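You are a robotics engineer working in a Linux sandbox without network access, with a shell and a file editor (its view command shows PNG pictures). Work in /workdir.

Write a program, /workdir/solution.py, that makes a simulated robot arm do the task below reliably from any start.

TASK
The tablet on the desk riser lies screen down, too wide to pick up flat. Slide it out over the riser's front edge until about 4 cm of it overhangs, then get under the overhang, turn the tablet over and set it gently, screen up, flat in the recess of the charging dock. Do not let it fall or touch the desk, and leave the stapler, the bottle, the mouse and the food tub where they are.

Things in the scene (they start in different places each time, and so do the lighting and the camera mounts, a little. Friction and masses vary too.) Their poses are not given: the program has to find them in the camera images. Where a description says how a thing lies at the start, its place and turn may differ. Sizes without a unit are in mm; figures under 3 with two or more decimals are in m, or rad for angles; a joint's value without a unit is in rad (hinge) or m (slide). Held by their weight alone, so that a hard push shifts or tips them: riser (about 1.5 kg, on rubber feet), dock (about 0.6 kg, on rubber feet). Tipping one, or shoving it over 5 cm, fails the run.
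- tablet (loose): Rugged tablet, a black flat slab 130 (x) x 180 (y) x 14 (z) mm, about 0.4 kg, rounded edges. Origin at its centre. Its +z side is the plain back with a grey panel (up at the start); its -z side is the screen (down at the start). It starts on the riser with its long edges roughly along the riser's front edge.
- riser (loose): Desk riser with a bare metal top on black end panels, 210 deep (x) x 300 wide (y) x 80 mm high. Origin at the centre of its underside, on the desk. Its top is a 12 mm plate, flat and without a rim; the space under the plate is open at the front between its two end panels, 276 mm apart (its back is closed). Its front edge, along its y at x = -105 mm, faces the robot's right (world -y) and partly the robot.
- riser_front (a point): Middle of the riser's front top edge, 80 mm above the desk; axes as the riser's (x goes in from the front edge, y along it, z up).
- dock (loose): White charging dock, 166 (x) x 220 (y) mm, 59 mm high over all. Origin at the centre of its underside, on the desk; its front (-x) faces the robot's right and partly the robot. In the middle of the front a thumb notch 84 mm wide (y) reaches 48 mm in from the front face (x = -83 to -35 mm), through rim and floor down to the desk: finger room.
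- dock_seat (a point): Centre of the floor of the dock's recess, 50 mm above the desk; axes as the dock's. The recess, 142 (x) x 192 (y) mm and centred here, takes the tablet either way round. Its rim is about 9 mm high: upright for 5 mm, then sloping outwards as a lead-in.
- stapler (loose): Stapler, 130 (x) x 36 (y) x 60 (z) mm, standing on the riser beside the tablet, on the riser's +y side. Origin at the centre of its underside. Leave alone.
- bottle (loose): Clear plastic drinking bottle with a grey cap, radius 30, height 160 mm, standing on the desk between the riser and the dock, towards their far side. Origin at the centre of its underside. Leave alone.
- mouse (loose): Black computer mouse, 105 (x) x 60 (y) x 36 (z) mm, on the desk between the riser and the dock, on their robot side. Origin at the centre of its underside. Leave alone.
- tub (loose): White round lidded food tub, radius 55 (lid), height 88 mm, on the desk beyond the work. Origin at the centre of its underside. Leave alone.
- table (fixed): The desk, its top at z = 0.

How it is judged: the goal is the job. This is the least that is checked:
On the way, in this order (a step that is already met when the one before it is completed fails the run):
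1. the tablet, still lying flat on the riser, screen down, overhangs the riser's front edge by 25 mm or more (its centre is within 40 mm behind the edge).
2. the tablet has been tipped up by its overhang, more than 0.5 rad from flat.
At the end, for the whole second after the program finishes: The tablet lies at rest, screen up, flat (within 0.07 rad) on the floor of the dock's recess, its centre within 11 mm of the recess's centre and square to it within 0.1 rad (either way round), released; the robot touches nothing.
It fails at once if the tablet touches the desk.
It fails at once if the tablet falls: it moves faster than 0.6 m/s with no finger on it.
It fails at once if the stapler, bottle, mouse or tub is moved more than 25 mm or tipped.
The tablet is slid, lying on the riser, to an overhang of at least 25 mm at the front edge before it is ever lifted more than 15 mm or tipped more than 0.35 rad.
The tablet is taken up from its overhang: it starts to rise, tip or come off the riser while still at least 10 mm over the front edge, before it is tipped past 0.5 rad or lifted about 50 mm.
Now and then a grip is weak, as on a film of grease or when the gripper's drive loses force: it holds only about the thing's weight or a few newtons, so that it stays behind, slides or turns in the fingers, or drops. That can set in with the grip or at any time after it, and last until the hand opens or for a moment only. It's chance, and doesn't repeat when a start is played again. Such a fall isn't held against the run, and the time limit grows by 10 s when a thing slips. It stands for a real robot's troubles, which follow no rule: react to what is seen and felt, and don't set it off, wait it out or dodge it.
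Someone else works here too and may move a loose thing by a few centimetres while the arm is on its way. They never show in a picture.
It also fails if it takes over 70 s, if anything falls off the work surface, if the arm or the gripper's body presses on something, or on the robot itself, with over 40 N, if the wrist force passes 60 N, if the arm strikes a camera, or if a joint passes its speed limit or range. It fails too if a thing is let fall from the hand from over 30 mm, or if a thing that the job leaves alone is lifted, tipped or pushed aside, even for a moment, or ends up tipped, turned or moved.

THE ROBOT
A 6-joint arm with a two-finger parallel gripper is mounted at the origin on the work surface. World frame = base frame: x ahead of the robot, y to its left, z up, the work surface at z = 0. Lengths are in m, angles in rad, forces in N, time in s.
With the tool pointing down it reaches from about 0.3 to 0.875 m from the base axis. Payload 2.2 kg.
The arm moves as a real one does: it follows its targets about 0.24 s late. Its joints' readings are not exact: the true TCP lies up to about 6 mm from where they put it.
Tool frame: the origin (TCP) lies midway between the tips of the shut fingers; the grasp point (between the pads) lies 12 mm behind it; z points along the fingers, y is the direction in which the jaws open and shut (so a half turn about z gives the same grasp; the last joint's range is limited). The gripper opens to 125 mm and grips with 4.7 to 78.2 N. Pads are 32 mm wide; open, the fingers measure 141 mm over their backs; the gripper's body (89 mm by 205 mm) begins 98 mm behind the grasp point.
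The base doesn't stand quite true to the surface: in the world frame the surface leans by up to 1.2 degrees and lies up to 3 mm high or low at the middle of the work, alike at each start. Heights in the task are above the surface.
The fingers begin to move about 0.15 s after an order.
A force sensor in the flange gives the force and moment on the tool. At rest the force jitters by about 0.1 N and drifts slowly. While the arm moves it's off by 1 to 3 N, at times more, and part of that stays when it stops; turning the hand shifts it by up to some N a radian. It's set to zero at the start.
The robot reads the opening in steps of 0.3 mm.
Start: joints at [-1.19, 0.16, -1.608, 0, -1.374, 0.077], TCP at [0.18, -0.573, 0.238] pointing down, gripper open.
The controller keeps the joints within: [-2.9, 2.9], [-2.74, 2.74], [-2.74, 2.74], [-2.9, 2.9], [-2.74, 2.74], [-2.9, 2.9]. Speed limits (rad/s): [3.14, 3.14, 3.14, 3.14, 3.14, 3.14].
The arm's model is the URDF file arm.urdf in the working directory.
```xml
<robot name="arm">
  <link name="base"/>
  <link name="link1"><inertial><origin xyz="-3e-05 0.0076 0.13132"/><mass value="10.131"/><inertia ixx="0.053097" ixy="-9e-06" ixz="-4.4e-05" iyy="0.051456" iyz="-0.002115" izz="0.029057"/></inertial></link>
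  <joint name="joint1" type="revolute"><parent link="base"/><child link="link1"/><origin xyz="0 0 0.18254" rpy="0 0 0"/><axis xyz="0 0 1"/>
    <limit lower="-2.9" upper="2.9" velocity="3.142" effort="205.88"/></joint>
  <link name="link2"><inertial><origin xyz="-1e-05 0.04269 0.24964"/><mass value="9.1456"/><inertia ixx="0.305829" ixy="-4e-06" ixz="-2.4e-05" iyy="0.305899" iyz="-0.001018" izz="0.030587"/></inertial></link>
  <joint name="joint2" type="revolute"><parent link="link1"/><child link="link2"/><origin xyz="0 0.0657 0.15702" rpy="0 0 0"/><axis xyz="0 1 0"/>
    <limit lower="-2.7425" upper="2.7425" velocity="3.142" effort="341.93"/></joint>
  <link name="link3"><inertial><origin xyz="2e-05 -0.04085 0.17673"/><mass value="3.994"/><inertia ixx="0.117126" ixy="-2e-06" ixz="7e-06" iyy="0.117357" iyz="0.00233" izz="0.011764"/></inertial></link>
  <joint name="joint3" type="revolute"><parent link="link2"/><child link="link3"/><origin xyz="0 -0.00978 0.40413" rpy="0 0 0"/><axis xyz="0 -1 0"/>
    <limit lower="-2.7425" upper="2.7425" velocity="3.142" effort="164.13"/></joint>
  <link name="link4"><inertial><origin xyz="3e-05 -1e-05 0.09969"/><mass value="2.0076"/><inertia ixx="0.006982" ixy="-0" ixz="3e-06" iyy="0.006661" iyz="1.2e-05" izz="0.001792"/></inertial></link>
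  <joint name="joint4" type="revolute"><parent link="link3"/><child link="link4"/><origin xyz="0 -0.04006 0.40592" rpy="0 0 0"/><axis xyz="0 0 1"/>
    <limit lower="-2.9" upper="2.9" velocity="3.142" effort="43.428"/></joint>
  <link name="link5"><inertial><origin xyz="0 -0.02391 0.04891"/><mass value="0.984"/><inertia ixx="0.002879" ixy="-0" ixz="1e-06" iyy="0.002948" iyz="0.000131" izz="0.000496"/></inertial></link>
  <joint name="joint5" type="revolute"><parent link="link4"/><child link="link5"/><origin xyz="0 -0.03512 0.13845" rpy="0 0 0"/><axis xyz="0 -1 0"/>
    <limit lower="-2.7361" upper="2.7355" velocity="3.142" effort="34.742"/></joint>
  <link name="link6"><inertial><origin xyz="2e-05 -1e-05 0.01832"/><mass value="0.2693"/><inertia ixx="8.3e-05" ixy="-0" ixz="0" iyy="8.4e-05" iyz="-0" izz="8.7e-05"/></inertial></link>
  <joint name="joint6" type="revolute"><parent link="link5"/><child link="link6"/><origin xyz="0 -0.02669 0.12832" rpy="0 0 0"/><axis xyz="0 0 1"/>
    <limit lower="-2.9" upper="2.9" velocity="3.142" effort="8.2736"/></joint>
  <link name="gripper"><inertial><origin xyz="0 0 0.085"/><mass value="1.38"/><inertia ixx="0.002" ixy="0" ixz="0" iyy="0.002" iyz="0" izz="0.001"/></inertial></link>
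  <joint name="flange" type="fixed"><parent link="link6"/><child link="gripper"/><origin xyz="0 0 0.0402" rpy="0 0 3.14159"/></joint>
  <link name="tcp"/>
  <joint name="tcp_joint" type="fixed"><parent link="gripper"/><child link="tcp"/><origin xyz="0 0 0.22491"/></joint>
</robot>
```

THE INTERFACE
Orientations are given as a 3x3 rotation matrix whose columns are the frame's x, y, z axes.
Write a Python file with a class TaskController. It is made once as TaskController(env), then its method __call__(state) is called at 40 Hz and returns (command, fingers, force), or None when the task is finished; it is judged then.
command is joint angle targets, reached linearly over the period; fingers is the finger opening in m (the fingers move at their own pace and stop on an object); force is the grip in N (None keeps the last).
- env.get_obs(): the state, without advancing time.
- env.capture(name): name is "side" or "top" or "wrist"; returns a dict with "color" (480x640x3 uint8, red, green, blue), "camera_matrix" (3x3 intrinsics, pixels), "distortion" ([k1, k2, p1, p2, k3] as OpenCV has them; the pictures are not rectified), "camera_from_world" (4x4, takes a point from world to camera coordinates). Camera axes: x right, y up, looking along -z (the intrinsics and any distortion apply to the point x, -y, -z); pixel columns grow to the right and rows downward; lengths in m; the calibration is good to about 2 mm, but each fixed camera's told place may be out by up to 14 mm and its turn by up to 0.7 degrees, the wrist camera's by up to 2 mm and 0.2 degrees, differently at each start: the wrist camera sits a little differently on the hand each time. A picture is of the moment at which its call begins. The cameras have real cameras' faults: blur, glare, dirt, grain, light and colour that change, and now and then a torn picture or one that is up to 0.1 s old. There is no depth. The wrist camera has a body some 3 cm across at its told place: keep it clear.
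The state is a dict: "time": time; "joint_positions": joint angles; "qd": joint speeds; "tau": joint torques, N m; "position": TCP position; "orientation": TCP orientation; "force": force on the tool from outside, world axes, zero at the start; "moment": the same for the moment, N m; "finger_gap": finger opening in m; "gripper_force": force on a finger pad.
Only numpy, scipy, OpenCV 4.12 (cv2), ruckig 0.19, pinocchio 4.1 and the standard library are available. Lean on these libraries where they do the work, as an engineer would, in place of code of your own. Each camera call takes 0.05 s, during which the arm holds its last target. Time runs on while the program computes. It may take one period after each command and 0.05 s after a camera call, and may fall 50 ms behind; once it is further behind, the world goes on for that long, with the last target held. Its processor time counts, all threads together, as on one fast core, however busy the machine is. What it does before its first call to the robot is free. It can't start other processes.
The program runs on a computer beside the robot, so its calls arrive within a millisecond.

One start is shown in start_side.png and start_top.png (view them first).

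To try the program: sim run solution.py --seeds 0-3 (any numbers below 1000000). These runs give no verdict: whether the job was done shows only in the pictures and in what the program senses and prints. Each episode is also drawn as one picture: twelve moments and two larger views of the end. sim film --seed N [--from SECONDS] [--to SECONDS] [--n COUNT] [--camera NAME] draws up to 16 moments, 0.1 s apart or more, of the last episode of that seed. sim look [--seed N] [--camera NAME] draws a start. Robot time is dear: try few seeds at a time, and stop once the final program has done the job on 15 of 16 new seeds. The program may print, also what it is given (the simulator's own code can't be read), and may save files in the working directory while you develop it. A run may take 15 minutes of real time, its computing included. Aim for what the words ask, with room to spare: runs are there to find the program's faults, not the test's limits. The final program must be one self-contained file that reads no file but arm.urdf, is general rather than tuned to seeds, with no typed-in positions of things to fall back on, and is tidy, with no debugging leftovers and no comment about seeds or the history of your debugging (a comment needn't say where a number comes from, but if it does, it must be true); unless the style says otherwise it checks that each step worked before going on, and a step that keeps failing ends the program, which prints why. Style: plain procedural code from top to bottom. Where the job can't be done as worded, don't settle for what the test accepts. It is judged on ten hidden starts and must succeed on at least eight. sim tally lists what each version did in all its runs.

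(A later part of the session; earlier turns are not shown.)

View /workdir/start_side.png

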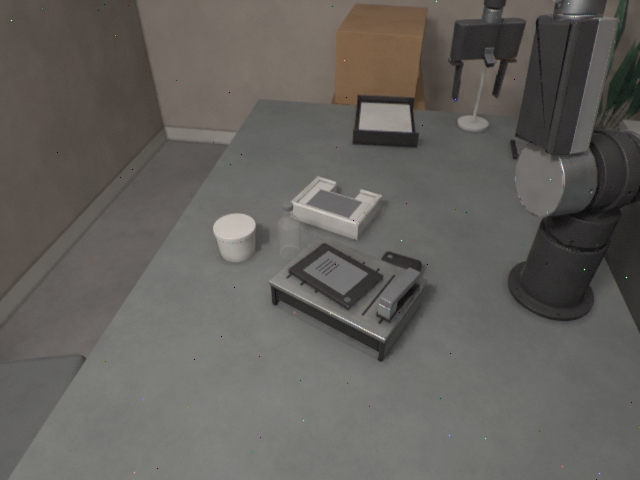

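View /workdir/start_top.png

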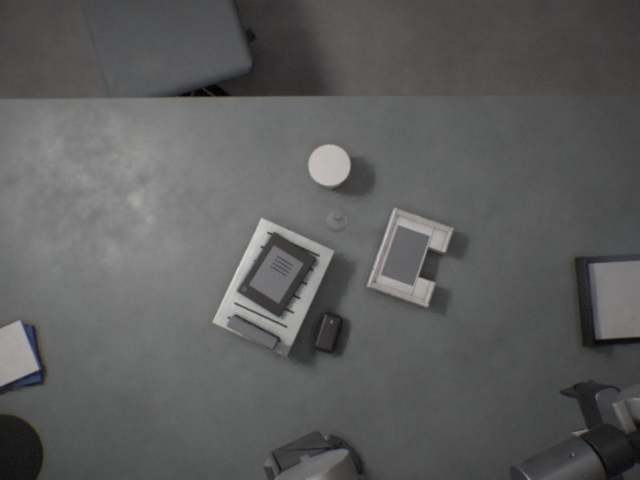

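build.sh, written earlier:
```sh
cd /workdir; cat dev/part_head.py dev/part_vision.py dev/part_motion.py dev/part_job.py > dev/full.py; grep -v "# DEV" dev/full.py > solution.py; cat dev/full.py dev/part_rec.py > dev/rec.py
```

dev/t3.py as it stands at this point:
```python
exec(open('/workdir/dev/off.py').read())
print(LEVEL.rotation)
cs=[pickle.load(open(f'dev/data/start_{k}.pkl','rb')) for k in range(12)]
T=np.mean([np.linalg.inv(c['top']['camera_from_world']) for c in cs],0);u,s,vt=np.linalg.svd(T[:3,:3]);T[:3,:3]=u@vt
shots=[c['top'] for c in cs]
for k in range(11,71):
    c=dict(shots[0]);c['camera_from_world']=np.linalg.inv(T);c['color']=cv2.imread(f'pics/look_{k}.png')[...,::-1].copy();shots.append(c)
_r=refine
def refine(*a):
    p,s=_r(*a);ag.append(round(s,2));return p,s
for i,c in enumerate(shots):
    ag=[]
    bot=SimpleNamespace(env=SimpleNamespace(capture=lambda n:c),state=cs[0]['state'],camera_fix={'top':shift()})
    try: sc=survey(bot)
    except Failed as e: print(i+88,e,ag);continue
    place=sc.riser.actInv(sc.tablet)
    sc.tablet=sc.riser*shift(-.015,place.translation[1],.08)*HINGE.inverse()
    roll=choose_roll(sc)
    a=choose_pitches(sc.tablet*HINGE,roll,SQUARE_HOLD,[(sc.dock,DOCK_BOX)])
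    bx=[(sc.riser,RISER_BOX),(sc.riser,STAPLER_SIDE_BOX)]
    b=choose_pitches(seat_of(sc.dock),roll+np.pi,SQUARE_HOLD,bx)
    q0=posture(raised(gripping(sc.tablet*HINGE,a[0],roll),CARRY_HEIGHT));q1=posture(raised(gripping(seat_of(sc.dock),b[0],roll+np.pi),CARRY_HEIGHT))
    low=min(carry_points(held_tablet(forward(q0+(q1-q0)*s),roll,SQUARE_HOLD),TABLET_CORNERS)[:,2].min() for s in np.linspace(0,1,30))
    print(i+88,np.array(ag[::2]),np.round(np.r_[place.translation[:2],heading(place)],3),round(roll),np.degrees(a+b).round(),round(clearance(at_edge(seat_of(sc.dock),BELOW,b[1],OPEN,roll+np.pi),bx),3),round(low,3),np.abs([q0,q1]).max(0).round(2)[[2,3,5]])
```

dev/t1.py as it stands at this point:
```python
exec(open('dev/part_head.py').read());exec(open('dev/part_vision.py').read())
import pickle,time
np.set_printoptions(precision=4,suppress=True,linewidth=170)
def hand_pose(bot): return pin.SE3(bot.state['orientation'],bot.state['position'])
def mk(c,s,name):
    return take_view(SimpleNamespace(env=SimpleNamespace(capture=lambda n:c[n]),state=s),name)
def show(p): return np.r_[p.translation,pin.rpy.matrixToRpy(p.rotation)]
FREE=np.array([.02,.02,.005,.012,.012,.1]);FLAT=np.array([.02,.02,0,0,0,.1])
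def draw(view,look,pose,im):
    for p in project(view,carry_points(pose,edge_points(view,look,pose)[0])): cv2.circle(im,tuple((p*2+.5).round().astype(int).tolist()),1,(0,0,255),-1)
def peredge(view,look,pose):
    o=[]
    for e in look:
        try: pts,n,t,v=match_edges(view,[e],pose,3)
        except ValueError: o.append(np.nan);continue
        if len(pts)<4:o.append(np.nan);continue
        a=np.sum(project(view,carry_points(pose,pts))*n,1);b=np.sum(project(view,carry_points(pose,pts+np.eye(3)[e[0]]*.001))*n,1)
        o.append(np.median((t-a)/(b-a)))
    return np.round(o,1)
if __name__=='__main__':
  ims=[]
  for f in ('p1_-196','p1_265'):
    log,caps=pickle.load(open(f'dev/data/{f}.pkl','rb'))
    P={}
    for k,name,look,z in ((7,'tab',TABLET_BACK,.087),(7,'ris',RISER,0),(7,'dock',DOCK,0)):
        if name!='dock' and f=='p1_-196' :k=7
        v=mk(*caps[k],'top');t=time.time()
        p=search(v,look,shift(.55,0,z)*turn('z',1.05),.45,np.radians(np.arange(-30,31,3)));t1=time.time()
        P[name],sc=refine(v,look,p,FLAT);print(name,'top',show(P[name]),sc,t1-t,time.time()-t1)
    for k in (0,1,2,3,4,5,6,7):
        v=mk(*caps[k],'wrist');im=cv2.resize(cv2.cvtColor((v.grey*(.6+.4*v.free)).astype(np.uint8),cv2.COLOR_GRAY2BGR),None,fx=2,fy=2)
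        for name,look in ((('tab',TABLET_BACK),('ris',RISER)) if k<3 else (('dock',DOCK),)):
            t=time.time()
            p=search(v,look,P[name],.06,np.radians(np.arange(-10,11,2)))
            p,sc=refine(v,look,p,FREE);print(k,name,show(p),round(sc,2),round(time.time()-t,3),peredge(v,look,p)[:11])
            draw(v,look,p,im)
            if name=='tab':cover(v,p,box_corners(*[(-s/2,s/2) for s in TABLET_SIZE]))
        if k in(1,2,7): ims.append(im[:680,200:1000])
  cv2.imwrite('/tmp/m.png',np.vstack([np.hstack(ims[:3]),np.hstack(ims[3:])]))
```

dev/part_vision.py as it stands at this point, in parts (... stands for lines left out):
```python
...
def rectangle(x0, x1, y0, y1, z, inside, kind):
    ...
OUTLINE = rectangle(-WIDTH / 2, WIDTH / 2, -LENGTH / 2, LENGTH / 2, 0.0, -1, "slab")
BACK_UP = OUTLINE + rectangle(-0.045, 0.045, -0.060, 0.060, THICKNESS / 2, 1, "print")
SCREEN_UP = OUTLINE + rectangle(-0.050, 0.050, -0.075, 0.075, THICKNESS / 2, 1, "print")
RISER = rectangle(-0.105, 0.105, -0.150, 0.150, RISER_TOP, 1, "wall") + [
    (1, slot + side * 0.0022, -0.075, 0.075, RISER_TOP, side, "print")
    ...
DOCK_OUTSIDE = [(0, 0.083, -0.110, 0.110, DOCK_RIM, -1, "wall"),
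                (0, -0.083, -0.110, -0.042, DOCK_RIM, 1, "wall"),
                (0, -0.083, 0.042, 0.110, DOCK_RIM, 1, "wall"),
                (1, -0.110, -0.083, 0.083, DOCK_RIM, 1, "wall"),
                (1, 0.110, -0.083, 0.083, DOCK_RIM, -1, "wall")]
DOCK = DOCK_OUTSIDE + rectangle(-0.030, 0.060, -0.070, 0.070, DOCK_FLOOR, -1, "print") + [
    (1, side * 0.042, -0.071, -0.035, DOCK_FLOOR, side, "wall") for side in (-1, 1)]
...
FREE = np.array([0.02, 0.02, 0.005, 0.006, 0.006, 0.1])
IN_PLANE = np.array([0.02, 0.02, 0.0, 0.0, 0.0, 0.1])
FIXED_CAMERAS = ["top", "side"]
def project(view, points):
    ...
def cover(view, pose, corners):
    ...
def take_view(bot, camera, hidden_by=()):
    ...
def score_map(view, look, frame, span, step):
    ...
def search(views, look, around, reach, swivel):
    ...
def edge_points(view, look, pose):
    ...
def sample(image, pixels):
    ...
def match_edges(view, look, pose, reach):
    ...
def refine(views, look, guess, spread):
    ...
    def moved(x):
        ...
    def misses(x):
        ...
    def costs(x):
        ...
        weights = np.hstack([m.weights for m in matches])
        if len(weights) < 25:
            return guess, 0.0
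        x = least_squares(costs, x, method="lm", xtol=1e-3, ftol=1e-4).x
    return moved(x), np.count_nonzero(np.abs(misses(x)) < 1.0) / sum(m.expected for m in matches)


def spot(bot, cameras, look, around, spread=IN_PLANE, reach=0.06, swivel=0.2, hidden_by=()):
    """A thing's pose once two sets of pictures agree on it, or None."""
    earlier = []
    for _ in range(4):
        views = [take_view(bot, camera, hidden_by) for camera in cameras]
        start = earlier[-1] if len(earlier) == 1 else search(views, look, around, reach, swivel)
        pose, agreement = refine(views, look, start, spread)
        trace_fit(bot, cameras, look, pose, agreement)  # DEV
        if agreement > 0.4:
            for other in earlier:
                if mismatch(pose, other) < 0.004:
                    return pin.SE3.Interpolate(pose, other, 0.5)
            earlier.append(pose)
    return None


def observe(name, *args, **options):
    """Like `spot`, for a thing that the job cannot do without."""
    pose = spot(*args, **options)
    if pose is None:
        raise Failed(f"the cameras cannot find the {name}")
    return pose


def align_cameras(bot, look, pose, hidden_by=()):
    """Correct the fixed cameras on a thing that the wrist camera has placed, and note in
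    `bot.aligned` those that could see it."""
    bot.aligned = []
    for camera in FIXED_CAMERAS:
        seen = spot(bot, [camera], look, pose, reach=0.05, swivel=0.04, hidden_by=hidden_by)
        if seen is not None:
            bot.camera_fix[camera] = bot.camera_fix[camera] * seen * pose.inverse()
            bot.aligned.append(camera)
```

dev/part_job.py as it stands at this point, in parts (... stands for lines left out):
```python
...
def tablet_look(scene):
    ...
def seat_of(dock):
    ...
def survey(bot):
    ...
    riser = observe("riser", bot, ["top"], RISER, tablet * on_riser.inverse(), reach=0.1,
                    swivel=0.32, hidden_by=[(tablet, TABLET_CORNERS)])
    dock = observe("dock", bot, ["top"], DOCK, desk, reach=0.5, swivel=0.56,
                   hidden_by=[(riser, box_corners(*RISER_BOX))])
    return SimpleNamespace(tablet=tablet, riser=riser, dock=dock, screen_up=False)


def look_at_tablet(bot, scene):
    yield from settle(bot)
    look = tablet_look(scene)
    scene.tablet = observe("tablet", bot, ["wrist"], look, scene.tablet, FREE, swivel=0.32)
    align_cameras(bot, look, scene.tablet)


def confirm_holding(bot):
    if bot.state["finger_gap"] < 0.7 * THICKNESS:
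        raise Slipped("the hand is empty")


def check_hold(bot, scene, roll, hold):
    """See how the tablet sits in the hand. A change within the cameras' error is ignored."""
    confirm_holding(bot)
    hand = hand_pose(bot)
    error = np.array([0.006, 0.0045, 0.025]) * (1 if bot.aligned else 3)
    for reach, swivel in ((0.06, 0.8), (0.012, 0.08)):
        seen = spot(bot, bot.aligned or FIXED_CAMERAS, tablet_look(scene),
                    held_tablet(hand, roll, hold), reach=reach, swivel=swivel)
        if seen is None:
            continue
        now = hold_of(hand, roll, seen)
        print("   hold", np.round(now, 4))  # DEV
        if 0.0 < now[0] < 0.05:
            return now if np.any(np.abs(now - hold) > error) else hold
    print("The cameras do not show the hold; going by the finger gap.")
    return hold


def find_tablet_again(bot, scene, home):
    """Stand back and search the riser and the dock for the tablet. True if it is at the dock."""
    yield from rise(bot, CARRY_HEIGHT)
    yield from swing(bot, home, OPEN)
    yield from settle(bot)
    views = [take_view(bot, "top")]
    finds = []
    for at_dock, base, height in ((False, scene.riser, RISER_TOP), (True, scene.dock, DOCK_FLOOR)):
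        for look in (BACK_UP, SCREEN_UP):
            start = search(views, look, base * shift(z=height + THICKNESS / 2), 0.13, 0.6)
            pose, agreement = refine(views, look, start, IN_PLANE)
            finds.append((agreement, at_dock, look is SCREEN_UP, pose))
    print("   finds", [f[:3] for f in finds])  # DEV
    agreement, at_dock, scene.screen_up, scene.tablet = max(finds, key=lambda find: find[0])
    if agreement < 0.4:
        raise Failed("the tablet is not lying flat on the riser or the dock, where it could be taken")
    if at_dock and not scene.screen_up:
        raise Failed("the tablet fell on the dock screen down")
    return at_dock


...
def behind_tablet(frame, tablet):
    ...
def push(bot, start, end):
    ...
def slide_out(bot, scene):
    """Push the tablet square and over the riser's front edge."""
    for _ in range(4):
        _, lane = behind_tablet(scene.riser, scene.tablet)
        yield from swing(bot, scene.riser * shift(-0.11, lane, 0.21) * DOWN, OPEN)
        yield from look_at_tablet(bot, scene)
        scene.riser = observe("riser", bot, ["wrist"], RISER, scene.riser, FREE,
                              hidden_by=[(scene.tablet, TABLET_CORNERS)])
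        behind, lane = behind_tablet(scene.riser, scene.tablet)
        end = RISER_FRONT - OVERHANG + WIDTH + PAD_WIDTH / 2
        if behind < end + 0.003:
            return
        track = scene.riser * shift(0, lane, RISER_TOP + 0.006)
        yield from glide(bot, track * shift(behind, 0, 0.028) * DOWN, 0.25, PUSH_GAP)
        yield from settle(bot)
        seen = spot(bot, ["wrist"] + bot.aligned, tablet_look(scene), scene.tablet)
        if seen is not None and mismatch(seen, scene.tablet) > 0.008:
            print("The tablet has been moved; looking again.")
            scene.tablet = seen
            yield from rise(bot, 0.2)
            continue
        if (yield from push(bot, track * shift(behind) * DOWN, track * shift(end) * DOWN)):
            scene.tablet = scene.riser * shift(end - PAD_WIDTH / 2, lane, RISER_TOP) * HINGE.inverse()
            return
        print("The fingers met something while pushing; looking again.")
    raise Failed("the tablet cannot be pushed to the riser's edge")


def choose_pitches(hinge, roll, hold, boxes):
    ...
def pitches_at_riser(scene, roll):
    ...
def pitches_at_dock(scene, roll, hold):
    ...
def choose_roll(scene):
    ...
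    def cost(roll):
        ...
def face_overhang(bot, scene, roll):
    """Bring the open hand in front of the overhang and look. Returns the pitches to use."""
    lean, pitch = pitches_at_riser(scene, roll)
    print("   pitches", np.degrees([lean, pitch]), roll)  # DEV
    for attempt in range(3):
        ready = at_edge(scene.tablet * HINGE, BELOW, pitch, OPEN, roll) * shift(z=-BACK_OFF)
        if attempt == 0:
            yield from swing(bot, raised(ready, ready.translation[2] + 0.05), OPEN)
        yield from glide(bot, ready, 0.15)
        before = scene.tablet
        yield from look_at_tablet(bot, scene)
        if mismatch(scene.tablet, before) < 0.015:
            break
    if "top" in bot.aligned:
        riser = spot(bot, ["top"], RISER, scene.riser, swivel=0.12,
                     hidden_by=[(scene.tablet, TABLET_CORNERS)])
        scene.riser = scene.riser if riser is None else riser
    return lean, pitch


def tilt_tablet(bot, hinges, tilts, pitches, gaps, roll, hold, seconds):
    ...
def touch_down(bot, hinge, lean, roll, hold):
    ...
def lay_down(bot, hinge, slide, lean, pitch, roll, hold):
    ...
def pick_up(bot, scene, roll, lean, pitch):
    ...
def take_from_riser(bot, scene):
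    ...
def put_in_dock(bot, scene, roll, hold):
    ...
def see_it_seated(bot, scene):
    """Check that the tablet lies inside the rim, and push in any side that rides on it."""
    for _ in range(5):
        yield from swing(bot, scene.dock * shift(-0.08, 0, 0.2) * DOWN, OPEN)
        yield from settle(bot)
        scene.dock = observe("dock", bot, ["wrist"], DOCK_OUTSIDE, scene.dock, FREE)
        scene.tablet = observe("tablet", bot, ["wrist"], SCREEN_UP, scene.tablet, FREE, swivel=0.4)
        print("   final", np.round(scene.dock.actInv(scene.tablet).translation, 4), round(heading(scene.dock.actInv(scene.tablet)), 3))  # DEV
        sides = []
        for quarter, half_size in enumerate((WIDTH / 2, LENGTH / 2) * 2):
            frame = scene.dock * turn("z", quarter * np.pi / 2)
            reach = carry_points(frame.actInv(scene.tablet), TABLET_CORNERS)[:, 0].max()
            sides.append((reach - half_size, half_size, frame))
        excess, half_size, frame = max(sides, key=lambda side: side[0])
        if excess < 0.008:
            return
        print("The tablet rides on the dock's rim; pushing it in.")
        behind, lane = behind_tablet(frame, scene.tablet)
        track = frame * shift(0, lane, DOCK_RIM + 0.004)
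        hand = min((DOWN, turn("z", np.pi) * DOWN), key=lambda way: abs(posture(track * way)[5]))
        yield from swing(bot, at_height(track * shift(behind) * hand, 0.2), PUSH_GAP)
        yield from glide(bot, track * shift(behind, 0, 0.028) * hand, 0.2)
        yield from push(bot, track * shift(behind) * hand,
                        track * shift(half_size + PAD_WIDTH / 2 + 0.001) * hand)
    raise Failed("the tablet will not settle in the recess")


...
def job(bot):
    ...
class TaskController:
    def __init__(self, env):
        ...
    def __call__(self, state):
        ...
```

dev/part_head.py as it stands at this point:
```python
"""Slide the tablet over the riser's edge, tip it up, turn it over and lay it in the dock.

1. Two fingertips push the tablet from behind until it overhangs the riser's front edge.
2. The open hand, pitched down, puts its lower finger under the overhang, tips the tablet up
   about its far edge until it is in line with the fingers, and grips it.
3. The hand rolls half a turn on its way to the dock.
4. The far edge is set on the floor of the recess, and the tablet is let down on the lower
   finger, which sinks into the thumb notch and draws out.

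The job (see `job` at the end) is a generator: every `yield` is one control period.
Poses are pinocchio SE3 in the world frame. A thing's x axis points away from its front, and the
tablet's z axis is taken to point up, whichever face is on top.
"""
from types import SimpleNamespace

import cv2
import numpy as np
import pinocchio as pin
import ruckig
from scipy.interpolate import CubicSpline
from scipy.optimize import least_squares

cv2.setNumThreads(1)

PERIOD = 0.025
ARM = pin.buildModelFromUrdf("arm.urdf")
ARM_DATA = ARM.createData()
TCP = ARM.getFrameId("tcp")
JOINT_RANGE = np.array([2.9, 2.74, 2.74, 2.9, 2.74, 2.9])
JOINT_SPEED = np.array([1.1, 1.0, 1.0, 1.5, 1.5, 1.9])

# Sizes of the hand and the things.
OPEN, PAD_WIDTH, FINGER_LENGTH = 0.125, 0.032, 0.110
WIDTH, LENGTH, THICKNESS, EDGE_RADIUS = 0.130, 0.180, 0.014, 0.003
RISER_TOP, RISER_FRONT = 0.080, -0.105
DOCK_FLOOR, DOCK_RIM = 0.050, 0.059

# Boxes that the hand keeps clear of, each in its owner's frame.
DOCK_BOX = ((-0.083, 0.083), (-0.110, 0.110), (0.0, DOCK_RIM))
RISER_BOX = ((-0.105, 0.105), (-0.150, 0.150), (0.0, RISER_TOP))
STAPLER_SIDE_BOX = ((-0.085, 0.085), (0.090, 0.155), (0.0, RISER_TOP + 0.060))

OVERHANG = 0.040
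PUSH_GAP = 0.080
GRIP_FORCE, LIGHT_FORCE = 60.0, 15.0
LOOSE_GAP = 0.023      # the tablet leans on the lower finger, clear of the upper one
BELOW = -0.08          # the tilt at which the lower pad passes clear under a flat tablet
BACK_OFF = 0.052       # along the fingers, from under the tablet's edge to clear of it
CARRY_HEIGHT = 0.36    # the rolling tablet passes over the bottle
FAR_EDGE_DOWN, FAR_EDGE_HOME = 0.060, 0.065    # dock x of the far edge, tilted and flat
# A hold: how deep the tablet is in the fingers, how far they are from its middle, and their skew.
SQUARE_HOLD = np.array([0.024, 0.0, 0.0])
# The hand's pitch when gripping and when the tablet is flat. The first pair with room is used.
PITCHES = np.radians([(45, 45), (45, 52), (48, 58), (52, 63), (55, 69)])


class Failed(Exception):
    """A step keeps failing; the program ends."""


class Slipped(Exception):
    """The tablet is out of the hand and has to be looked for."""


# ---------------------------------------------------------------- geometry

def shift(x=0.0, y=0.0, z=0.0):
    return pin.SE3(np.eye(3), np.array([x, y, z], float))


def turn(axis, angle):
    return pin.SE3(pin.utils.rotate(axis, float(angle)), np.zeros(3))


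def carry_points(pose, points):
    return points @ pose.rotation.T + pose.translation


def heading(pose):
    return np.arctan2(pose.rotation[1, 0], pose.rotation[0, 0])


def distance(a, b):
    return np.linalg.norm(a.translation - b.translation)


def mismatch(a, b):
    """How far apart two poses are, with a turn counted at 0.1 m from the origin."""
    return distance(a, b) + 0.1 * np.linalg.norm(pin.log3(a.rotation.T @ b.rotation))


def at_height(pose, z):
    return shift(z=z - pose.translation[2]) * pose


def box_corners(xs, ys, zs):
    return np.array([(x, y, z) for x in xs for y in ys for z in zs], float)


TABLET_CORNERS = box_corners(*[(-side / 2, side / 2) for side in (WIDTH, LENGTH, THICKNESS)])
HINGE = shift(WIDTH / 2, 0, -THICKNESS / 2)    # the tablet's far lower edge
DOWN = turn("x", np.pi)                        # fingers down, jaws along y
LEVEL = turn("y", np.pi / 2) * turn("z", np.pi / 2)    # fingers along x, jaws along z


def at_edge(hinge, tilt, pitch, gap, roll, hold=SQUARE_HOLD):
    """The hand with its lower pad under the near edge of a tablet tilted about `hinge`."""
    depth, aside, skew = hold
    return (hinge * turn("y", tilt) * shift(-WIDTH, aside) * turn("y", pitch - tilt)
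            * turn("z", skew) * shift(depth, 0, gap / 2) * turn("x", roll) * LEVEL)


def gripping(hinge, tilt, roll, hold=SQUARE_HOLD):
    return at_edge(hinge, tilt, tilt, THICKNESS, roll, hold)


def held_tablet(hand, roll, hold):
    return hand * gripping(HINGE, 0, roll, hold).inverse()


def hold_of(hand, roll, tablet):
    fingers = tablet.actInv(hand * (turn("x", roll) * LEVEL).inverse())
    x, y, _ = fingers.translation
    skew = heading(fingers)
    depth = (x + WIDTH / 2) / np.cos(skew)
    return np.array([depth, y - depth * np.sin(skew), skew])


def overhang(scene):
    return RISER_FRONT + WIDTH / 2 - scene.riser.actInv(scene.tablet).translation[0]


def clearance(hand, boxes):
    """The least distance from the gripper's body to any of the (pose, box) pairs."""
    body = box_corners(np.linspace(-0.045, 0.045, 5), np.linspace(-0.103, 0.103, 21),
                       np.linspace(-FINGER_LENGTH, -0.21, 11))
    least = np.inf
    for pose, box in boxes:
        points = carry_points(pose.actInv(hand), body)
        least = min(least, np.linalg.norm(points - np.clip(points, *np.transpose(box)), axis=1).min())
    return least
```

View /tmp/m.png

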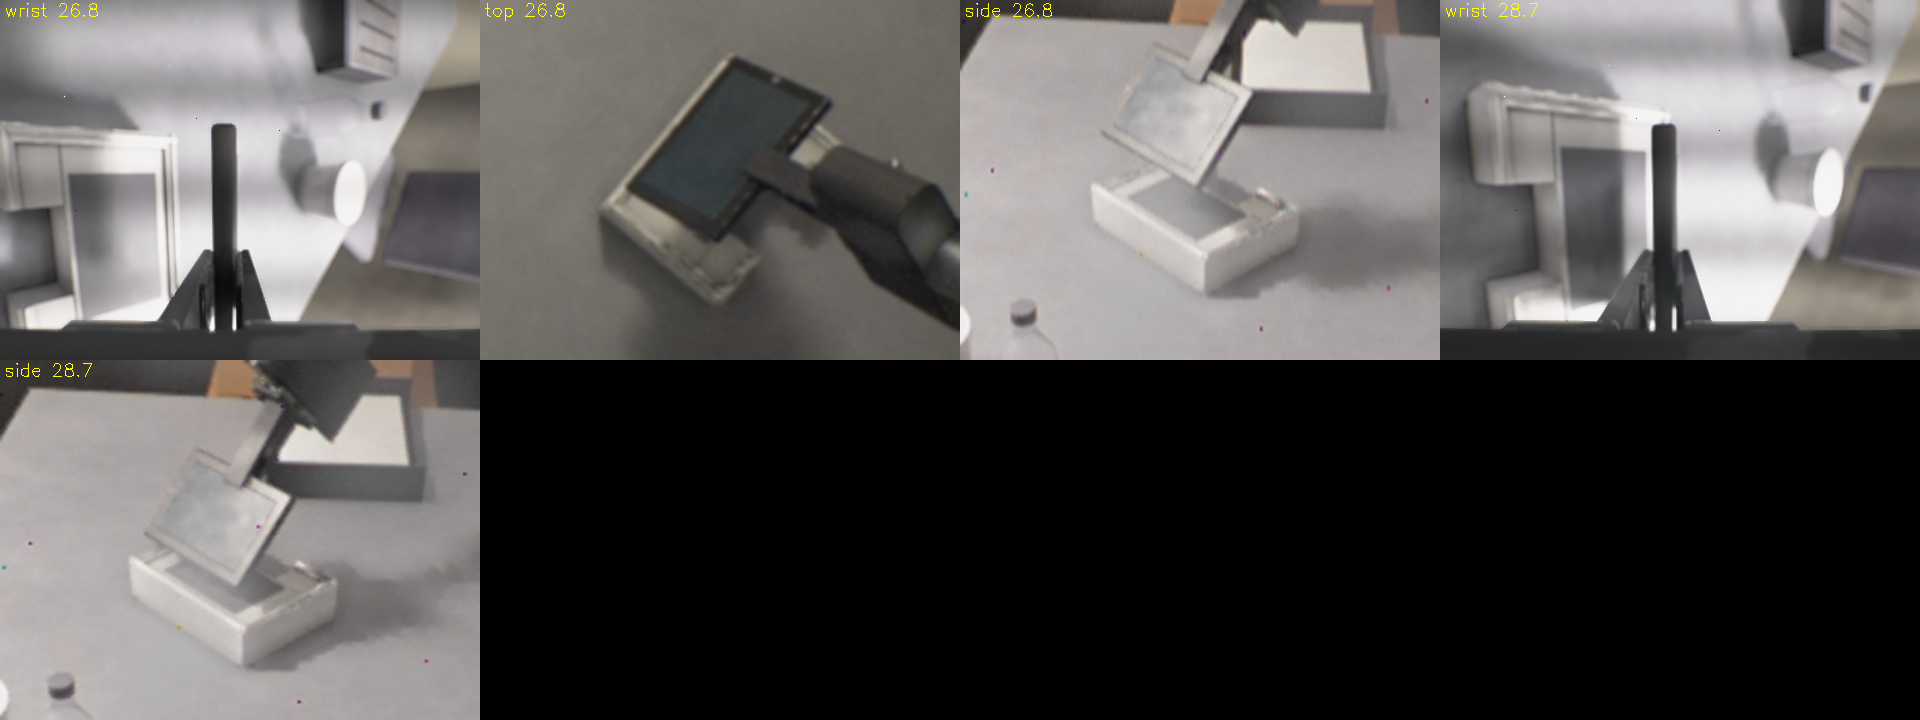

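```bash
cd /workdir; cat > dev/t5.py <<'E'
exec(open('/workdir/dev/off.py').read())
def bar(view,hand):
    # rows along the near face
    g=view.grey
    c=project(view,carry_points(hand,np.array([[x,0,-.024] for x in (.08,.035,.09)])))
    out=[]
    for u,v in c[:2]:
        p=cv2.getRectSubPix(g,(61,17),(u,v)).mean(0);d=np.gradient(p)
        def sub(d,i): return i+.5*(d[i+1]-d[i-1])/(2*d[i]-d[i-1]-d[i+1])
        l=sub(-d,1+np.argmin(d[1:30]));r=sub(d,30+np.argmax(d[30:-1]));out+=[r-l];mid=u-30+(l+r)/2
    p=cv2.getRectSubPix(g,(11,61),(mid,c[2,1])).mean(1);d=-np.gradient(p);out.append(sub(d,1+np.argmax(d[1:-1]))-30)
    return np.round(out+[mid],2)
for k in (34456,7830,24408,887,4627,6168,16226,34762,15451,28191,25550,15519):
    log,caps=load(k);print(k)
    for cap in caps:
        if cap[0]=='wrist' and cap[2]['finger_gap']<.016:
            s=cap[2];print('  ',round(s['time'],1),bar(mk(cap),pin.SE3(s['orientation'],s['position'])),round(s['finger_gap'],4),round(s['gripper_force'],1))
E
python3 dev/t5.py
```

```text
34456
   21.3 [ 24.7   23.4    1.19 303.38] 0.0139 60.0
   25.9 [ 25.06  24.65   0.63 303.96] 0.0139 60.0
   27.6 [ 24.92  24.16   0.8  303.76] 0.0139 60.0
   29.0 [ 24.27  22.39   0.86 302.92] 0.0139 60.0
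7830
   26.6 [ 23.59  22.85   2.93 306.31] 0.0139 59.9
   26.6 [ 23.56  22.87   2.74 306.29] 0.0139 59.9
   28.5 [ 23.45  22.49   3.07 306.21] 0.0139 59.9
   28.5 [ 23.38  22.53   2.94 306.2 ] 0.0139 59.9
   30.1 [ 23.55  22.56   3.25 306.16] 0.0139 59.9
   30.1 [ 23.57  22.54   3.38 306.16] 0.0139 59.9
24408
   27.5 [ 25.36  24.23   2.25 307.79] 0.0139 58.8
   27.5 [ 25.48  24.18   2.46 307.79] 0.0139 58.8
   29.4 [ 25.16  23.82   2.26 307.77] 0.0139 58.8
   29.4 [ 25.17  23.89   2.49 307.8 ] 0.0139 58.8
   31.1 [ 25.17  27.48   2.23 309.46] 0.0139 58.8
   31.1 [ 25.21  27.47   2.25 309.46] 0.0139 58.8
887
   27.3 [ 25.32  23.61   1.56 308.3 ] 0.0139 59.3
   27.3 [ 25.26  23.49   1.71 308.27] 0.0139 59.3
   29.2 [ 24.78  22.99   1.53 308.09] 0.0139 59.3
   29.2 [ 24.79  22.92   1.72 308.1 ] 0.0139 59.3
4627
   26.8 [ 24.64  23.61   2.86 304.64] 0.0139 59.7
   26.8 [ 24.63  23.43   2.73 304.55] 0.0139 59.7
   28.8 [ 24.43  23.21   3.31 304.74] 0.0139 59.7
   28.8 [ 24.39  23.23   3.18 304.74] 0.0139 59.7
6168
   27.1 [ 25.03  23.54   2.14 305.54] 0.0139 59.7
   27.1 [ 24.88  23.42   2.05 305.49] 0.0139 59.7
   29.0 [ 24.96  23.11   2.2  305.57] 0.0139 59.7
   29.0 [ 24.92  23.08   2.25 305.53] 0.0139 59.7
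16226
   27.1 [ 24.63  24.19   1.85 304.15] 0.0139 59.0
   27.1 [ 24.46  24.05   1.85 304.01] 0.0139 59.0
   29.0 [ 23.97  23.31   2.13 304.18] 0.0139 59.0
   29.0 [ 24.09  23.52   1.92 304.18] 0.0139 59.0
34762
   26.7 [ 25.32  24.4    2.43 306.78] 0.0139 59.8
   26.7 [ 25.34  24.36   2.34 306.76] 0.0139 59.8
   28.6 [ 25.1   24.53   2.89 306.68] 0.0139 59.8
   28.6 [ 25.12  24.51   2.94 306.64] 0.0139 59.8
   30.1 [ 25.09  24.29   2.99 306.74] 0.0139 59.8
   30.1 [ 25.09  24.31   2.86 306.75] 0.0139 59.8
15451
   27.0 [ 24.14  19.98   2.86 302.85] 0.0139 59.5
   27.0 [ 24.27  20.03   2.73 302.84] 0.0139 59.5
   29.0 [ 23.38  18.92   3.05 303.08] 0.0139 59.5
   29.0 [ 23.29  18.88   2.91 303.09] 0.0139 59.5
28191
   26.8 [ 24.91  24.11   2.03 304.28] 0.0139 59.4
   26.8 [ 25.04  24.25   1.92 304.24] 0.0139 59.4
   28.7 [ 24.59  23.63   2.18 304.43] 0.0139 59.4
   28.7 [ 24.44  23.87   2.19 304.44] 0.0139 59.4
25550
   31.8 [ 24.48  23.67   2.3  305.87] 0.0139 60.0
   31.8 [ 24.55  23.72   2.25 305.84] 0.0139 60.0
   33.7 [ 24.31  22.76   2.35 306.29] 0.0139 60.0
   33.7 [ 24.33  22.84   2.43 306.32] 0.0139 60.0
   35.2 [ 24.34  23.47   1.94 305.89] 0.0139 60.0
   35.2 [ 24.35  23.68   1.83 305.91] 0.0139 60.0
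15519
   37.2 [ 24.01  23.09   1.86 303.56] 0.0139 59.6
   37.2 [ 24.02  23.3    1.7  303.54] 0.0139 59.6
   39.1 [ 23.    21.93   1.9  303.83] 0.0139 59.6
   39.1 [ 23.16  22.14   2.04 303.83] 0.0139 59.6
```

```bash
cd /workdir; python3 - <<'E'
s=open('dev/part_vision.py').read()
s=s.replace("swivel=0.2, hidden_by=()):","swivel=0.2, hidden_by=(),\n         need=0.4):").replace("if agreement > 0.4:","if agreement > need:")
s=s.replace("reach=0.05, swivel=0.04, hidden_by=hidden_by)","swivel=0.04, hidden_by=hidden_by, need=0.55)")
s=s.replace('''def align_cameras''','''def end_contrast(view, tablet):
    """The wrist camera sees a held tablet edge on, as a dark upright bar. This is the steepest
    step in brightness near where the given pose puts the top of that bar."""
    corners = project(view, carry_points(tablet, TABLET_CORNERS))
    end = corners[np.argsort(corners[:, 1])[:2]].mean(0)
    strip = cv2.getRectSubPix(view.grey, (9, 19), (float(end[0]), float(end[1]) + 1.0))
    return -np.diff(strip.mean(1)).min()


def align_cameras''')
open('dev/part_vision.py','w').write(s)

s=open('dev/part_job.py').read()
s=s.replace('''    look = tablet_look(scene)
    scene.tablet = observe("tablet", bot, ["wrist"], look, scene.tablet, FREE, swivel=0.32)
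    align_cameras(bot, look, scene.tablet)
''','''    before = scene.tablet
    scene.tablet = observe("tablet", bot, ["wrist"], tablet_look(scene), before, FREE, swivel=0.32)
    return mismatch(scene.tablet, before)
''').replace('''def look_at_tablet(bot, scene):
''','''def look_at_tablet(bot, scene):
    """Place the tablet with the wrist camera; returns how far it is from where it was thought to be."""
''')
a=s.index("def check_hold");b=s.index("def find_tablet_again")
s=s[:a]+'''def check_hold(bot, scene, roll, hold):
    """See how the tablet sits in the hand. The fixed cameras measure it; a change is believed if
    it is beyond their error and the wrist camera does not speak against it."""
    confirm_holding(bot)
    hand = hand_pose(bot)
    expected = held_tablet(hand, roll, hold)
    error = HOLD_ERROR if bot.aligned else 3 * HOLD_ERROR
    wrist = take_view(bot, "wrist")
    for reach, swivel in ((0.06, 0.8), (0.012, 0.08)):
        seen = spot(bot, bot.aligned or FIXED_CAMERAS, tablet_look(scene), expected,
                    reach=reach, swivel=swivel)
        if seen is None:
            continue
        now = hold_of(hand, roll, seen)
        print("   hold", np.round(now, 4), round(end_contrast(wrist, seen), 1), round(end_contrast(wrist, expected), 1))  # DEV
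        if 0.0 < now[0] < 0.05 and end_contrast(wrist, seen) > 0.5 * end_contrast(wrist, expected):
            return np.where(np.abs(now - hold) > error, now, hold)
    print("The cameras do not show the hold; going by the finger gap.")
    return hold


'''+s[b:]
a=s.index("    finds = []");b=s.index("    if agreement < 0.4:\n        raise Failed(\"the tablet is not lying")
s=s[:a]+'''    finds = []
    for at_dock, base, height in ((False, scene.riser, RISER_TOP), (True, scene.dock, DOCK_FLOOR)):
        for look in (BACK_UP, SCREEN_UP):
            start = search(views, look, base * shift(z=height + THICKNESS / 2), 0.13, 0.6)
            pose, agreement = refine(views, look, start, IN_PLANE)
            _, face_agreement = refine(views, look[len(OUTLINE):], pose, IN_PLANE)
            finds.append((min(agreement, face_agreement), at_dock, look is SCREEN_UP, pose))
    print("   finds", [f[:3] for f in finds])  # DEV
    agreement, at_dock, scene.screen_up, scene.tablet = max(finds, key=lambda find: find[0])
'''+s[b:]
a=s.index("        track = scene.riser * shift(0, lane, RISER_TOP + 0.006)");b=s.index("        if (yield from push(bot, track * shift(behind) * DOWN")
s=s[:a]+'''        track = scene.riser * shift(0, lane, RISER_TOP + 0.006)
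        yield from glide(bot, track * shift(behind - 0.18, 0, 0.04) * DOWN, 0.25, PUSH_GAP)
        if (yield from look_at_tablet(bot, scene)) > 0.008:
            print("The tablet has been moved; looking again.")
            yield from rise(bot, 0.2)
            continue
        yield from glide(bot, track * shift(behind, 0, 0.022) * DOWN, 0.25)
        yield from wait(0.3)
'''+s[b:]
s=s.replace("shift(-0.11, lane, 0.21)","shift(-0.10, lane, 0.22)")
s=s.replace('''        before = scene.tablet
        yield from look_at_tablet(bot, scene)
        if mismatch(scene.tablet, before) < 0.015:
            break
''','''        if (yield from look_at_tablet(bot, scene)) < 0.015:
            break
    align_cameras(bot, tablet_look(scene), scene.tablet)
''')
s=s.replace('''    for _ in range(5):
        yield from swing(bot, scene.dock''','''    for pushes in range(3):
        yield from swing(bot, scene.dock''').replace('''        print("The tablet rides on''','''        if pushes == 2:
            raise Failed("the tablet will not settle in the recess")
        print("The tablet rides on''').replace(''' * hand)
    raise Failed("the tablet will not settle in the recess")
''',''' * hand)
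''')
open('dev/part_job.py','w').write(s)
s=open('dev/part_head.py').read()
s=s.replace('''SQUARE_HOLD = np.array([0.024, 0.0, 0.0])
''','''SQUARE_HOLD = np.array([0.024, 0.0, 0.0])
HOLD_ERROR = np.array([0.006, 0.004, 0.025])
''')
open('dev/part_head.py','w').write(s)
E
cat > dev/inject.py <<'E'
import sys
base=open('/workdir/dev/rec.py').read()
def make(name,start,dur,gap,force):
    # start: seconds after the first firm grip; dur None = until the hand is told to open
    open(f'/workdir/dev/inj_{name}.py','w').write(base+f'''
_Rec = TaskController
class TaskController(_Rec):
    t0 = None; done = False
    def __call__(s, st):
        out = super().__call__(st)
        if out is None: return None
        q, gap, force = out
        if s.t0 is None and force > 50: s.t0 = st['time']
        if s.t0 is not None and not s.done and st['time'] >= s.t0 + {start}:
            if gap > 0.02 or ({dur} is not None and st['time'] > s.t0 + {start} + {dur or 0}): s.done = True
            else: return q, max(gap, {gap}), {force}
        return out
''')
make('A',0,None,0,4.7)
make('B',1.0,0.5,.05,60)
make('C',4.3,0.7,0.0,4.7)
make('D',3.0,None,0,4.7)
E
sh dev/build.sh; python3 dev/inject.py; for n in A B C D; do sim run dev/inj_$n.py --seeds 201; done
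```

```text
seed 201: ran (59.28 s, 0.23 s of it while the program computed)
  peaks (forces smoothed over 0.04 s; joint_speed as a share of its limit): {'wrist_N': 4.09, 'joint_speed': 0.6}
  printed:
       pitches [45. 45.] 3.141592653589793
       overhang 0.0392
    The grip is weak; putting the tablet back to take it afresh.
       pitches [45. 45.] 3.141592653589793
       overhang 0.0384
       hold [ 0.0229 -0.0006 -0.0001] 22.1 21.6
       hold [ 0.0223 -0.0013  0.0003] 17.1 17.5
       pitches [45. 45.] 6.283185307179586
       hold [ 0.023  -0.0004  0.0004] 18.7 18.7
       landed [0.0005 0.0002 0.0011] 5.034507092534924
       final [0.0035 0.0001 0.0581] -0.005
    The tablet lies screen up in the dock.
    log 6168
seed 201 drawn, picture: /workdir/pics/film_29_201.png
1 run
seed 201: ran (63.13 s, 0.2 s of it while the program computed)
  peaks (forces smoothed over 0.04 s; joint_speed as a share of its limit): {'wrist_N': 4.11, 'joint_speed': 0.6}
  printed:
    /workdir/dev/inj_B.py:912: SyntaxWarning: "is not" with 'float' literal. Did you mean "!="?
      if gap > 0.02 or (0.5 is not None and st['time'] > s.t0 + 1.0 + 0.5): s.done = True
       pitches [45. 45.] 3.141592653589793
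       overhang 0.0392
       hold [ 0.0151 -0.0044 -0.002 ] 0.7 2.9
       hold [ 0.0144 -0.0026 -0.0087] 2.5 2.9
       landed [0.0005 0.0005 0.0086] 5.3354030796519725
    The grip is weak; putting the tablet back to take it afresh.
       pitches [45. 45.] 3.141592653589793
       overhang 0.0366
       hold [ 0.0229 -0.0007  0.0017] 19.0 18.5
       hold [ 0.0225 -0.0011 -0.0037] 17.6 17.6
       pitches [45. 45.] 6.283185307179586
       hold [ 0.0232 -0.0002 -0.0008] 18.1 18.6
       landed [0.0002 0.0001 0.0015] 5.9544012074467085
       final [ 0.0023 -0.0001  0.0573] -0.005
    The tablet lies screen up in the dock.
    log 6168
seed 201 drawn, picture: /workdir/pics/film_30_201.png
1 run
seed 201: ran (64.27 s, 0.32 s of it while the program computed)
  peaks (forces smoothed over 0.04 s; joint_speed as a share of its limit): {'wrist_N': 11.93, 'joint_speed': 0.61}
  printed:
    /workdir/dev/inj_C.py:912: SyntaxWarning: "is not" with 'float' literal. Did you mean "!="?
      if gap > 0.02 or (0.7 is not None and st['time'] > s.t0 + 4.3 + 0.7): s.done = True
       pitches [45. 45.] 3.141592653589793
       overhang 0.0392
       hold [ 0.0229 -0.0006 -0.001 ] 23.0 21.6
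       hold [ 0.0161 -0.002  -0.2968] 3.7 15.6
       hold [ 0.0161 -0.0021 -0.2942] 3.8 15.6
    The cameras do not show the hold; going by the finger gap.
       pitches [45. 45.] 6.283185307179586
       hold [ 0.0175 -0.0009 -0.2912] 2.0 12.4
       hold [ 0.0172 -0.0007 -0.2974] 2.1 12.4
    The cameras do not show the hold; going by the finger gap.
       landed [0.0043 0.0062 0.0033] 2.125138437727518
       final [0.0354 0.0192 0.044 ] -0.001
    The tablet rides on the dock's rim; pushing it in.
       final [0.0352 0.0188 0.045 ] 0.007
    The tablet rides on the dock's rim; pushing it in.
       final [0.0352 0.0188 0.0449] 0.005
    Stopped: the tablet will not settle in the recess.
    log 6168
seed 201 drawn, picture: /workdir/pics/film_31_201.png
1 run
seed 201: ran (43.72 s, 0.17 s of it while the program computed)
  peaks (forces smoothed over 0.04 s; joint_speed as a share of its limit): {'wrist_N': 4.09, 'joint_speed': 0.61}
  printed:
       pitches [45. 45.] 3.141592653589793
       overhang 0.0392
       hold [ 0.0229 -0.0007  0.0018] 22.8 22.6
       hold [ 0.02   -0.0003 -0.3395] 5.4 8.1
       pitches [45. 45.] 6.283185307179586
       hold [ 0.0216  0.0009 -0.3447] 6.4 6.2
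       landed [ 0.0006 -0.0004  0.0025] 4.249422904658041
       final [ 0.0044 -0.0024  0.0579] 0.004
    The tablet lies screen up in the dock.
    log 6168
seed 201 drawn, picture: /workdir/pics/film_32_201.png
1 run
```

View /workdir/pics/film_31_201.png

```bash
cd /workdir; python3 dev/show.py 6168 20 32
```

View /tmp/m.png

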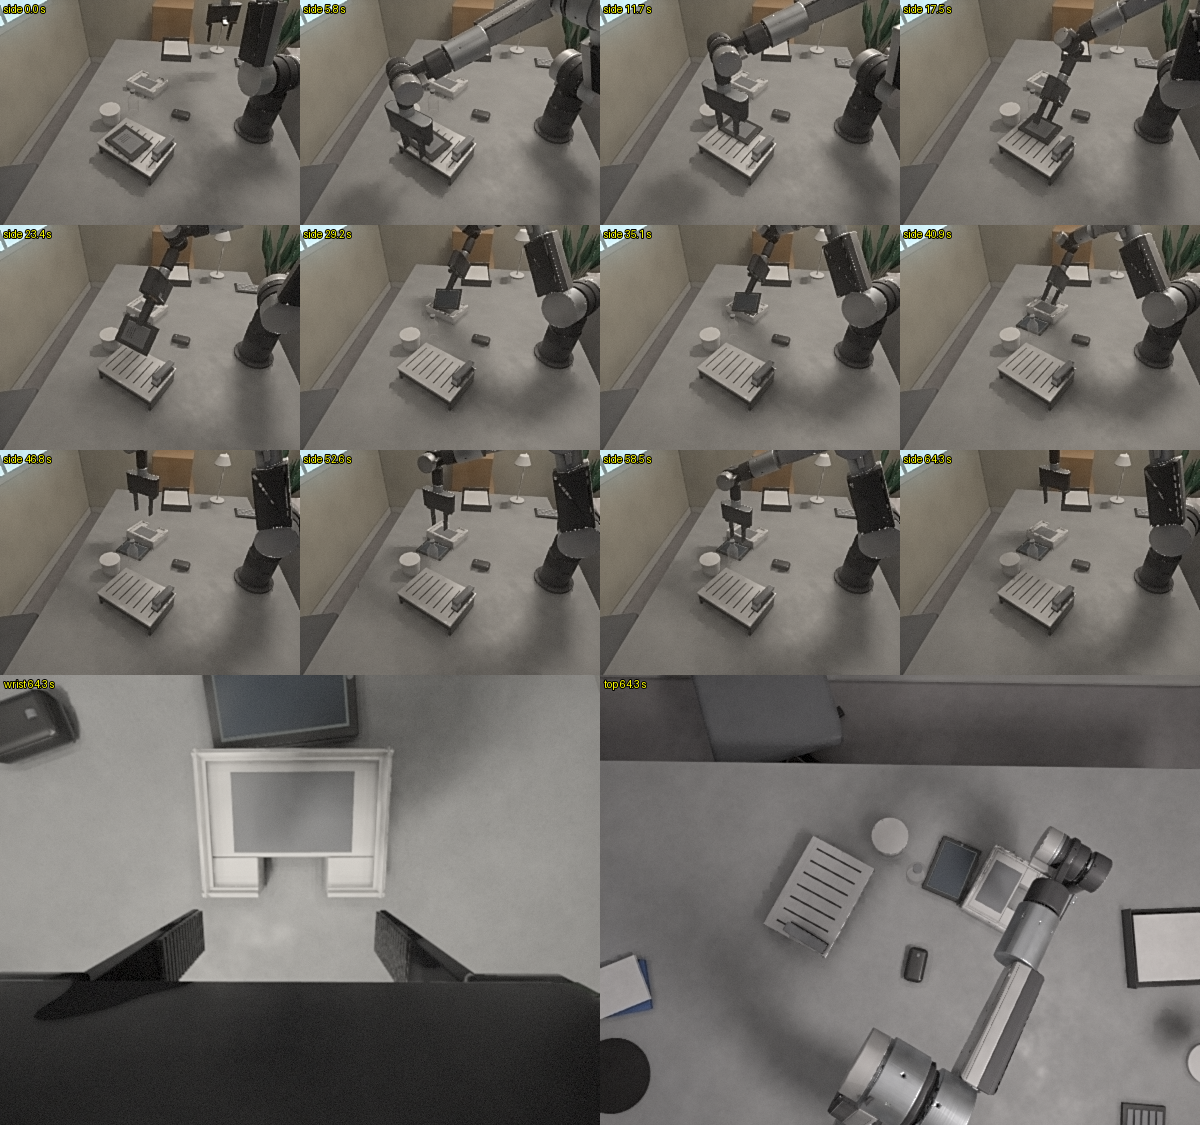

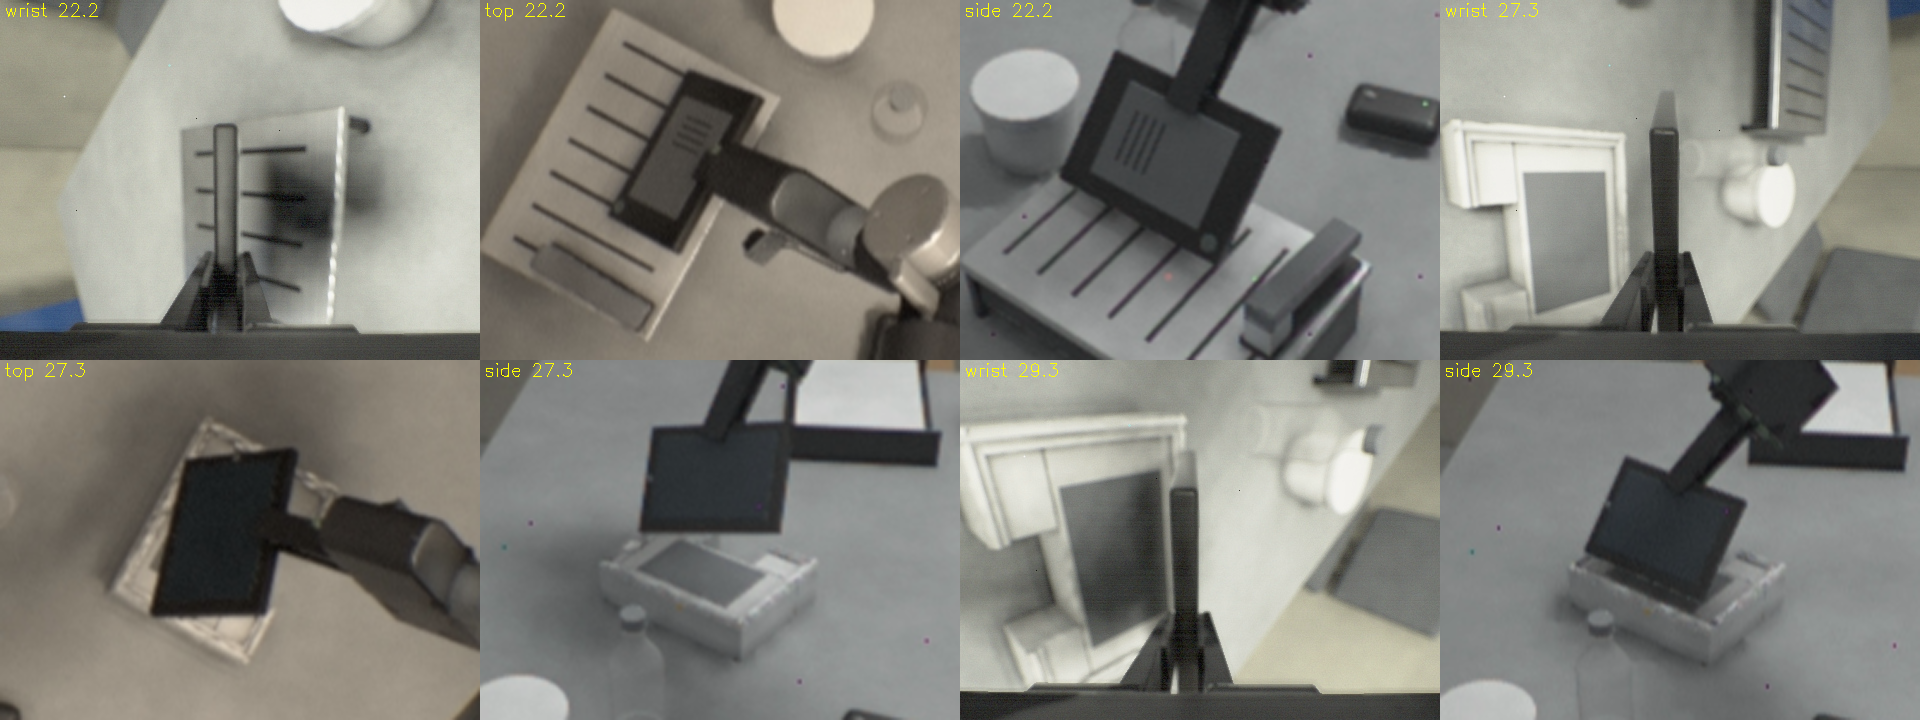

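```bash
cd /workdir; for k in 7830 24408 887 4627 16226 34762 15451 28191 25550 15519; do echo $k; grep -E "wrist (DOCK|RISER)" dev/data/r$k.txt | awk 'NR%2==0' | cut -c1-75; done
```

```text
7830
2.9 wrist RISER [622.2 266.3  -3.1] [  3.   1. 882.] 0.68
13.8 wrist RISER [620.9 267.8  -2.5] [  7.  -4. 874.] 0.61
26.6 wrist DOCK [ 636.  -220.9   -1. ] [  1.  -5. 826.] 0.95
28.5 wrist DOCK [ 652.1 -230.7    0.2] [ -1.  -5. 825.] 0.95
30.1 wrist DOCK [ 651.8 -232.1    3.4] [ -1.  -6. 826.] 0.92
43.4 wrist DOCK_OUTSIDE [ 652.  -233.7    3. ] [ -1.  -6. 822.] 0.67
24408
2.5 wrist RISER [472.3 -98.7  -2. ] [ -11.   -9. 1161.] 0.63
14.6 wrist RISER [ 504.2 -120.6    1.7] [  -5.   -4. 1149.] 0.73
27.5 wrist DOCK [496.3 201.4  -6.8] [   1.   -1. 1257.] 0.73
29.4 wrist DOCK [477.4 190.5  -6.4] [  -2.   -3. 1257.] 0.67
31.1 wrist DOCK [478.  190.9  -9.1] [  -6.   -1. 1255.] 0.81
42.8 wrist DOCK_OUTSIDE [480.1 191.6  -9.1] [  -5.   -2. 1258.] 0.94
887
2.3 wrist RISER [ 628.9 -133.7   -0.1] [  -3.  -10. 1008.] 0.64
14.4 wrist RISER [ 690.1 -107.1    2. ] [  -7.   -5. 1006.] 0.60
27.3 wrist DOCK [665.3 122.5  -2.9] [  -4.   -2. 1216.] 0.79
29.2 wrist DOCK [665.5 122.1  -2.8] [  -6.   -3. 1217.] 0.95
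41.0 wrist DOCK_OUTSIDE [667.6 125.1  -2.8] [  -6.   -3. 1219.] 0.86
4627
2.9 wrist RISER [615.9 312.9  -3.7] [ -3.   3. 928.] 0.72
26.8 wrist DOCK [ 579.4 -197.5   -3.7] [ -9.   3. 987.] 0.96
28.8 wrist DOCK [ 578.8 -197.5   -3.2] [ -6.   3. 988.] 0.98
41.7 wrist DOCK_OUTSIDE [ 579.2 -197.6   -3. ] [-11.   5. 987.] 0.74
16226
3.1 wrist RISER [479.7 356.6  -4.1] [  -1.   -4. 1126.] 0.62
27.1 wrist DOCK [ 590.4 -217.1   -2.5] [  -5.   -2. 1218.] 0.98
29.0 wrist DOCK [ 590.2 -219.1    1.8] [  -7.   -4. 1216.] 0.90
42.6 wrist DOCK_OUTSIDE [ 588.7 -218.3   -3.5] [  -2.   -1. 1219.] 0.91
34762
2.8 wrist RISER [604.4 209.4  -4.2] [ -1.  -2. 944.] 0.75
26.7 wrist DOCK [ 605.2 -265.2   -2.5] [  -3.   -1. 1019.] 0.79
28.6 wrist DOCK [ 594.5 -245.1   -2.4] [  -2.   -2. 1020.] 0.89
30.1 wrist DOCK [ 594.  -246.2   -0. ] [  -4.   -3. 1019.] 0.91
43.2 wrist DOCK_OUTSIDE [ 594.6 -247.3   -4.7] [  -7.   -5. 1016.] 0.93
15451
3.0 wrist RISER [566.5 364.3  -3.1] [ -2.  -8. 938.] 0.70
27.0 wrist DOCK [ 566.9 -299.6   -2.6] [ -4.   0. 935.] 0.92
29.0 wrist DOCK [ 567.2 -299.1   -4.4] [ -6.   2. 935.] 0.95
42.0 wrist DOCK_OUTSIDE [ 567.7 -299.7   -7.8] [ -4.   4. 938.] 0.83
28191
2.9 wrist RISER [616.1 275.1  -1.2] [-12.  -1. 923.] 0.69
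26.8 wrist DOCK [ 580.  -375.7   -1.9] [ -4.  -4. 848.] 0.88
28.7 wrist DOCK [ 581.7 -374.3   -5.3] [ -4.  -1. 845.] 0.79
41.8 wrist DOCK_OUTSIDE [ 583.5 -375.9   -1.5] [ -4.  -3. 845.] 0.86
50.9 wrist DOCK_OUTSIDE [ 583.4 -376.1   -1.5] [ -4.  -3. 845.] 0.89
25550
2.9 wrist RISER [467.4 234.7  -3.8] [  3.   0. 978.] 0.73
7.9 wrist RISER [467.6 234.9  -3.9] [  1.  -2. 979.] 0.72
31.8 wrist DOCK [ 514.2 -211.5   -2.2] [  -7.    4. 1230.] 0.82
33.7 wrist DOCK [ 505.8 -192.7    2.5] [  -3.    2. 1233.] 0.87
35.2 wrist DOCK [ 505.4 -192.4    2.7] [  -3.    1. 1233.] 0.87
48.7 wrist DOCK_OUTSIDE [ 507.4 -190.7   -4.3] [  -8.   -2. 1232.] 0.99
15519
2.9 wrist RISER [527.3 287.3  -2.4] [ -23.    3. 1079.] 0.76
8.2 wrist RISER [527.2 287.2  -2.4] [ -27.    3. 1079.] 0.78
13.2 wrist RISER [527.1 286.8  -2.6] [ -30.    5. 1080.] 0.77
37.2 wrist DOCK [ 528.4 -299.    -7.5] [ -8.   0. 942.] 0.70
39.1 wrist DOCK [ 527.9 -297.   -10.3] [ -4.   3. 940.] 0.76
52.1 wrist DOCK_OUTSIDE [ 529.  -299.3   -1.4] [ -4.  -0. 939.] 0.95
```

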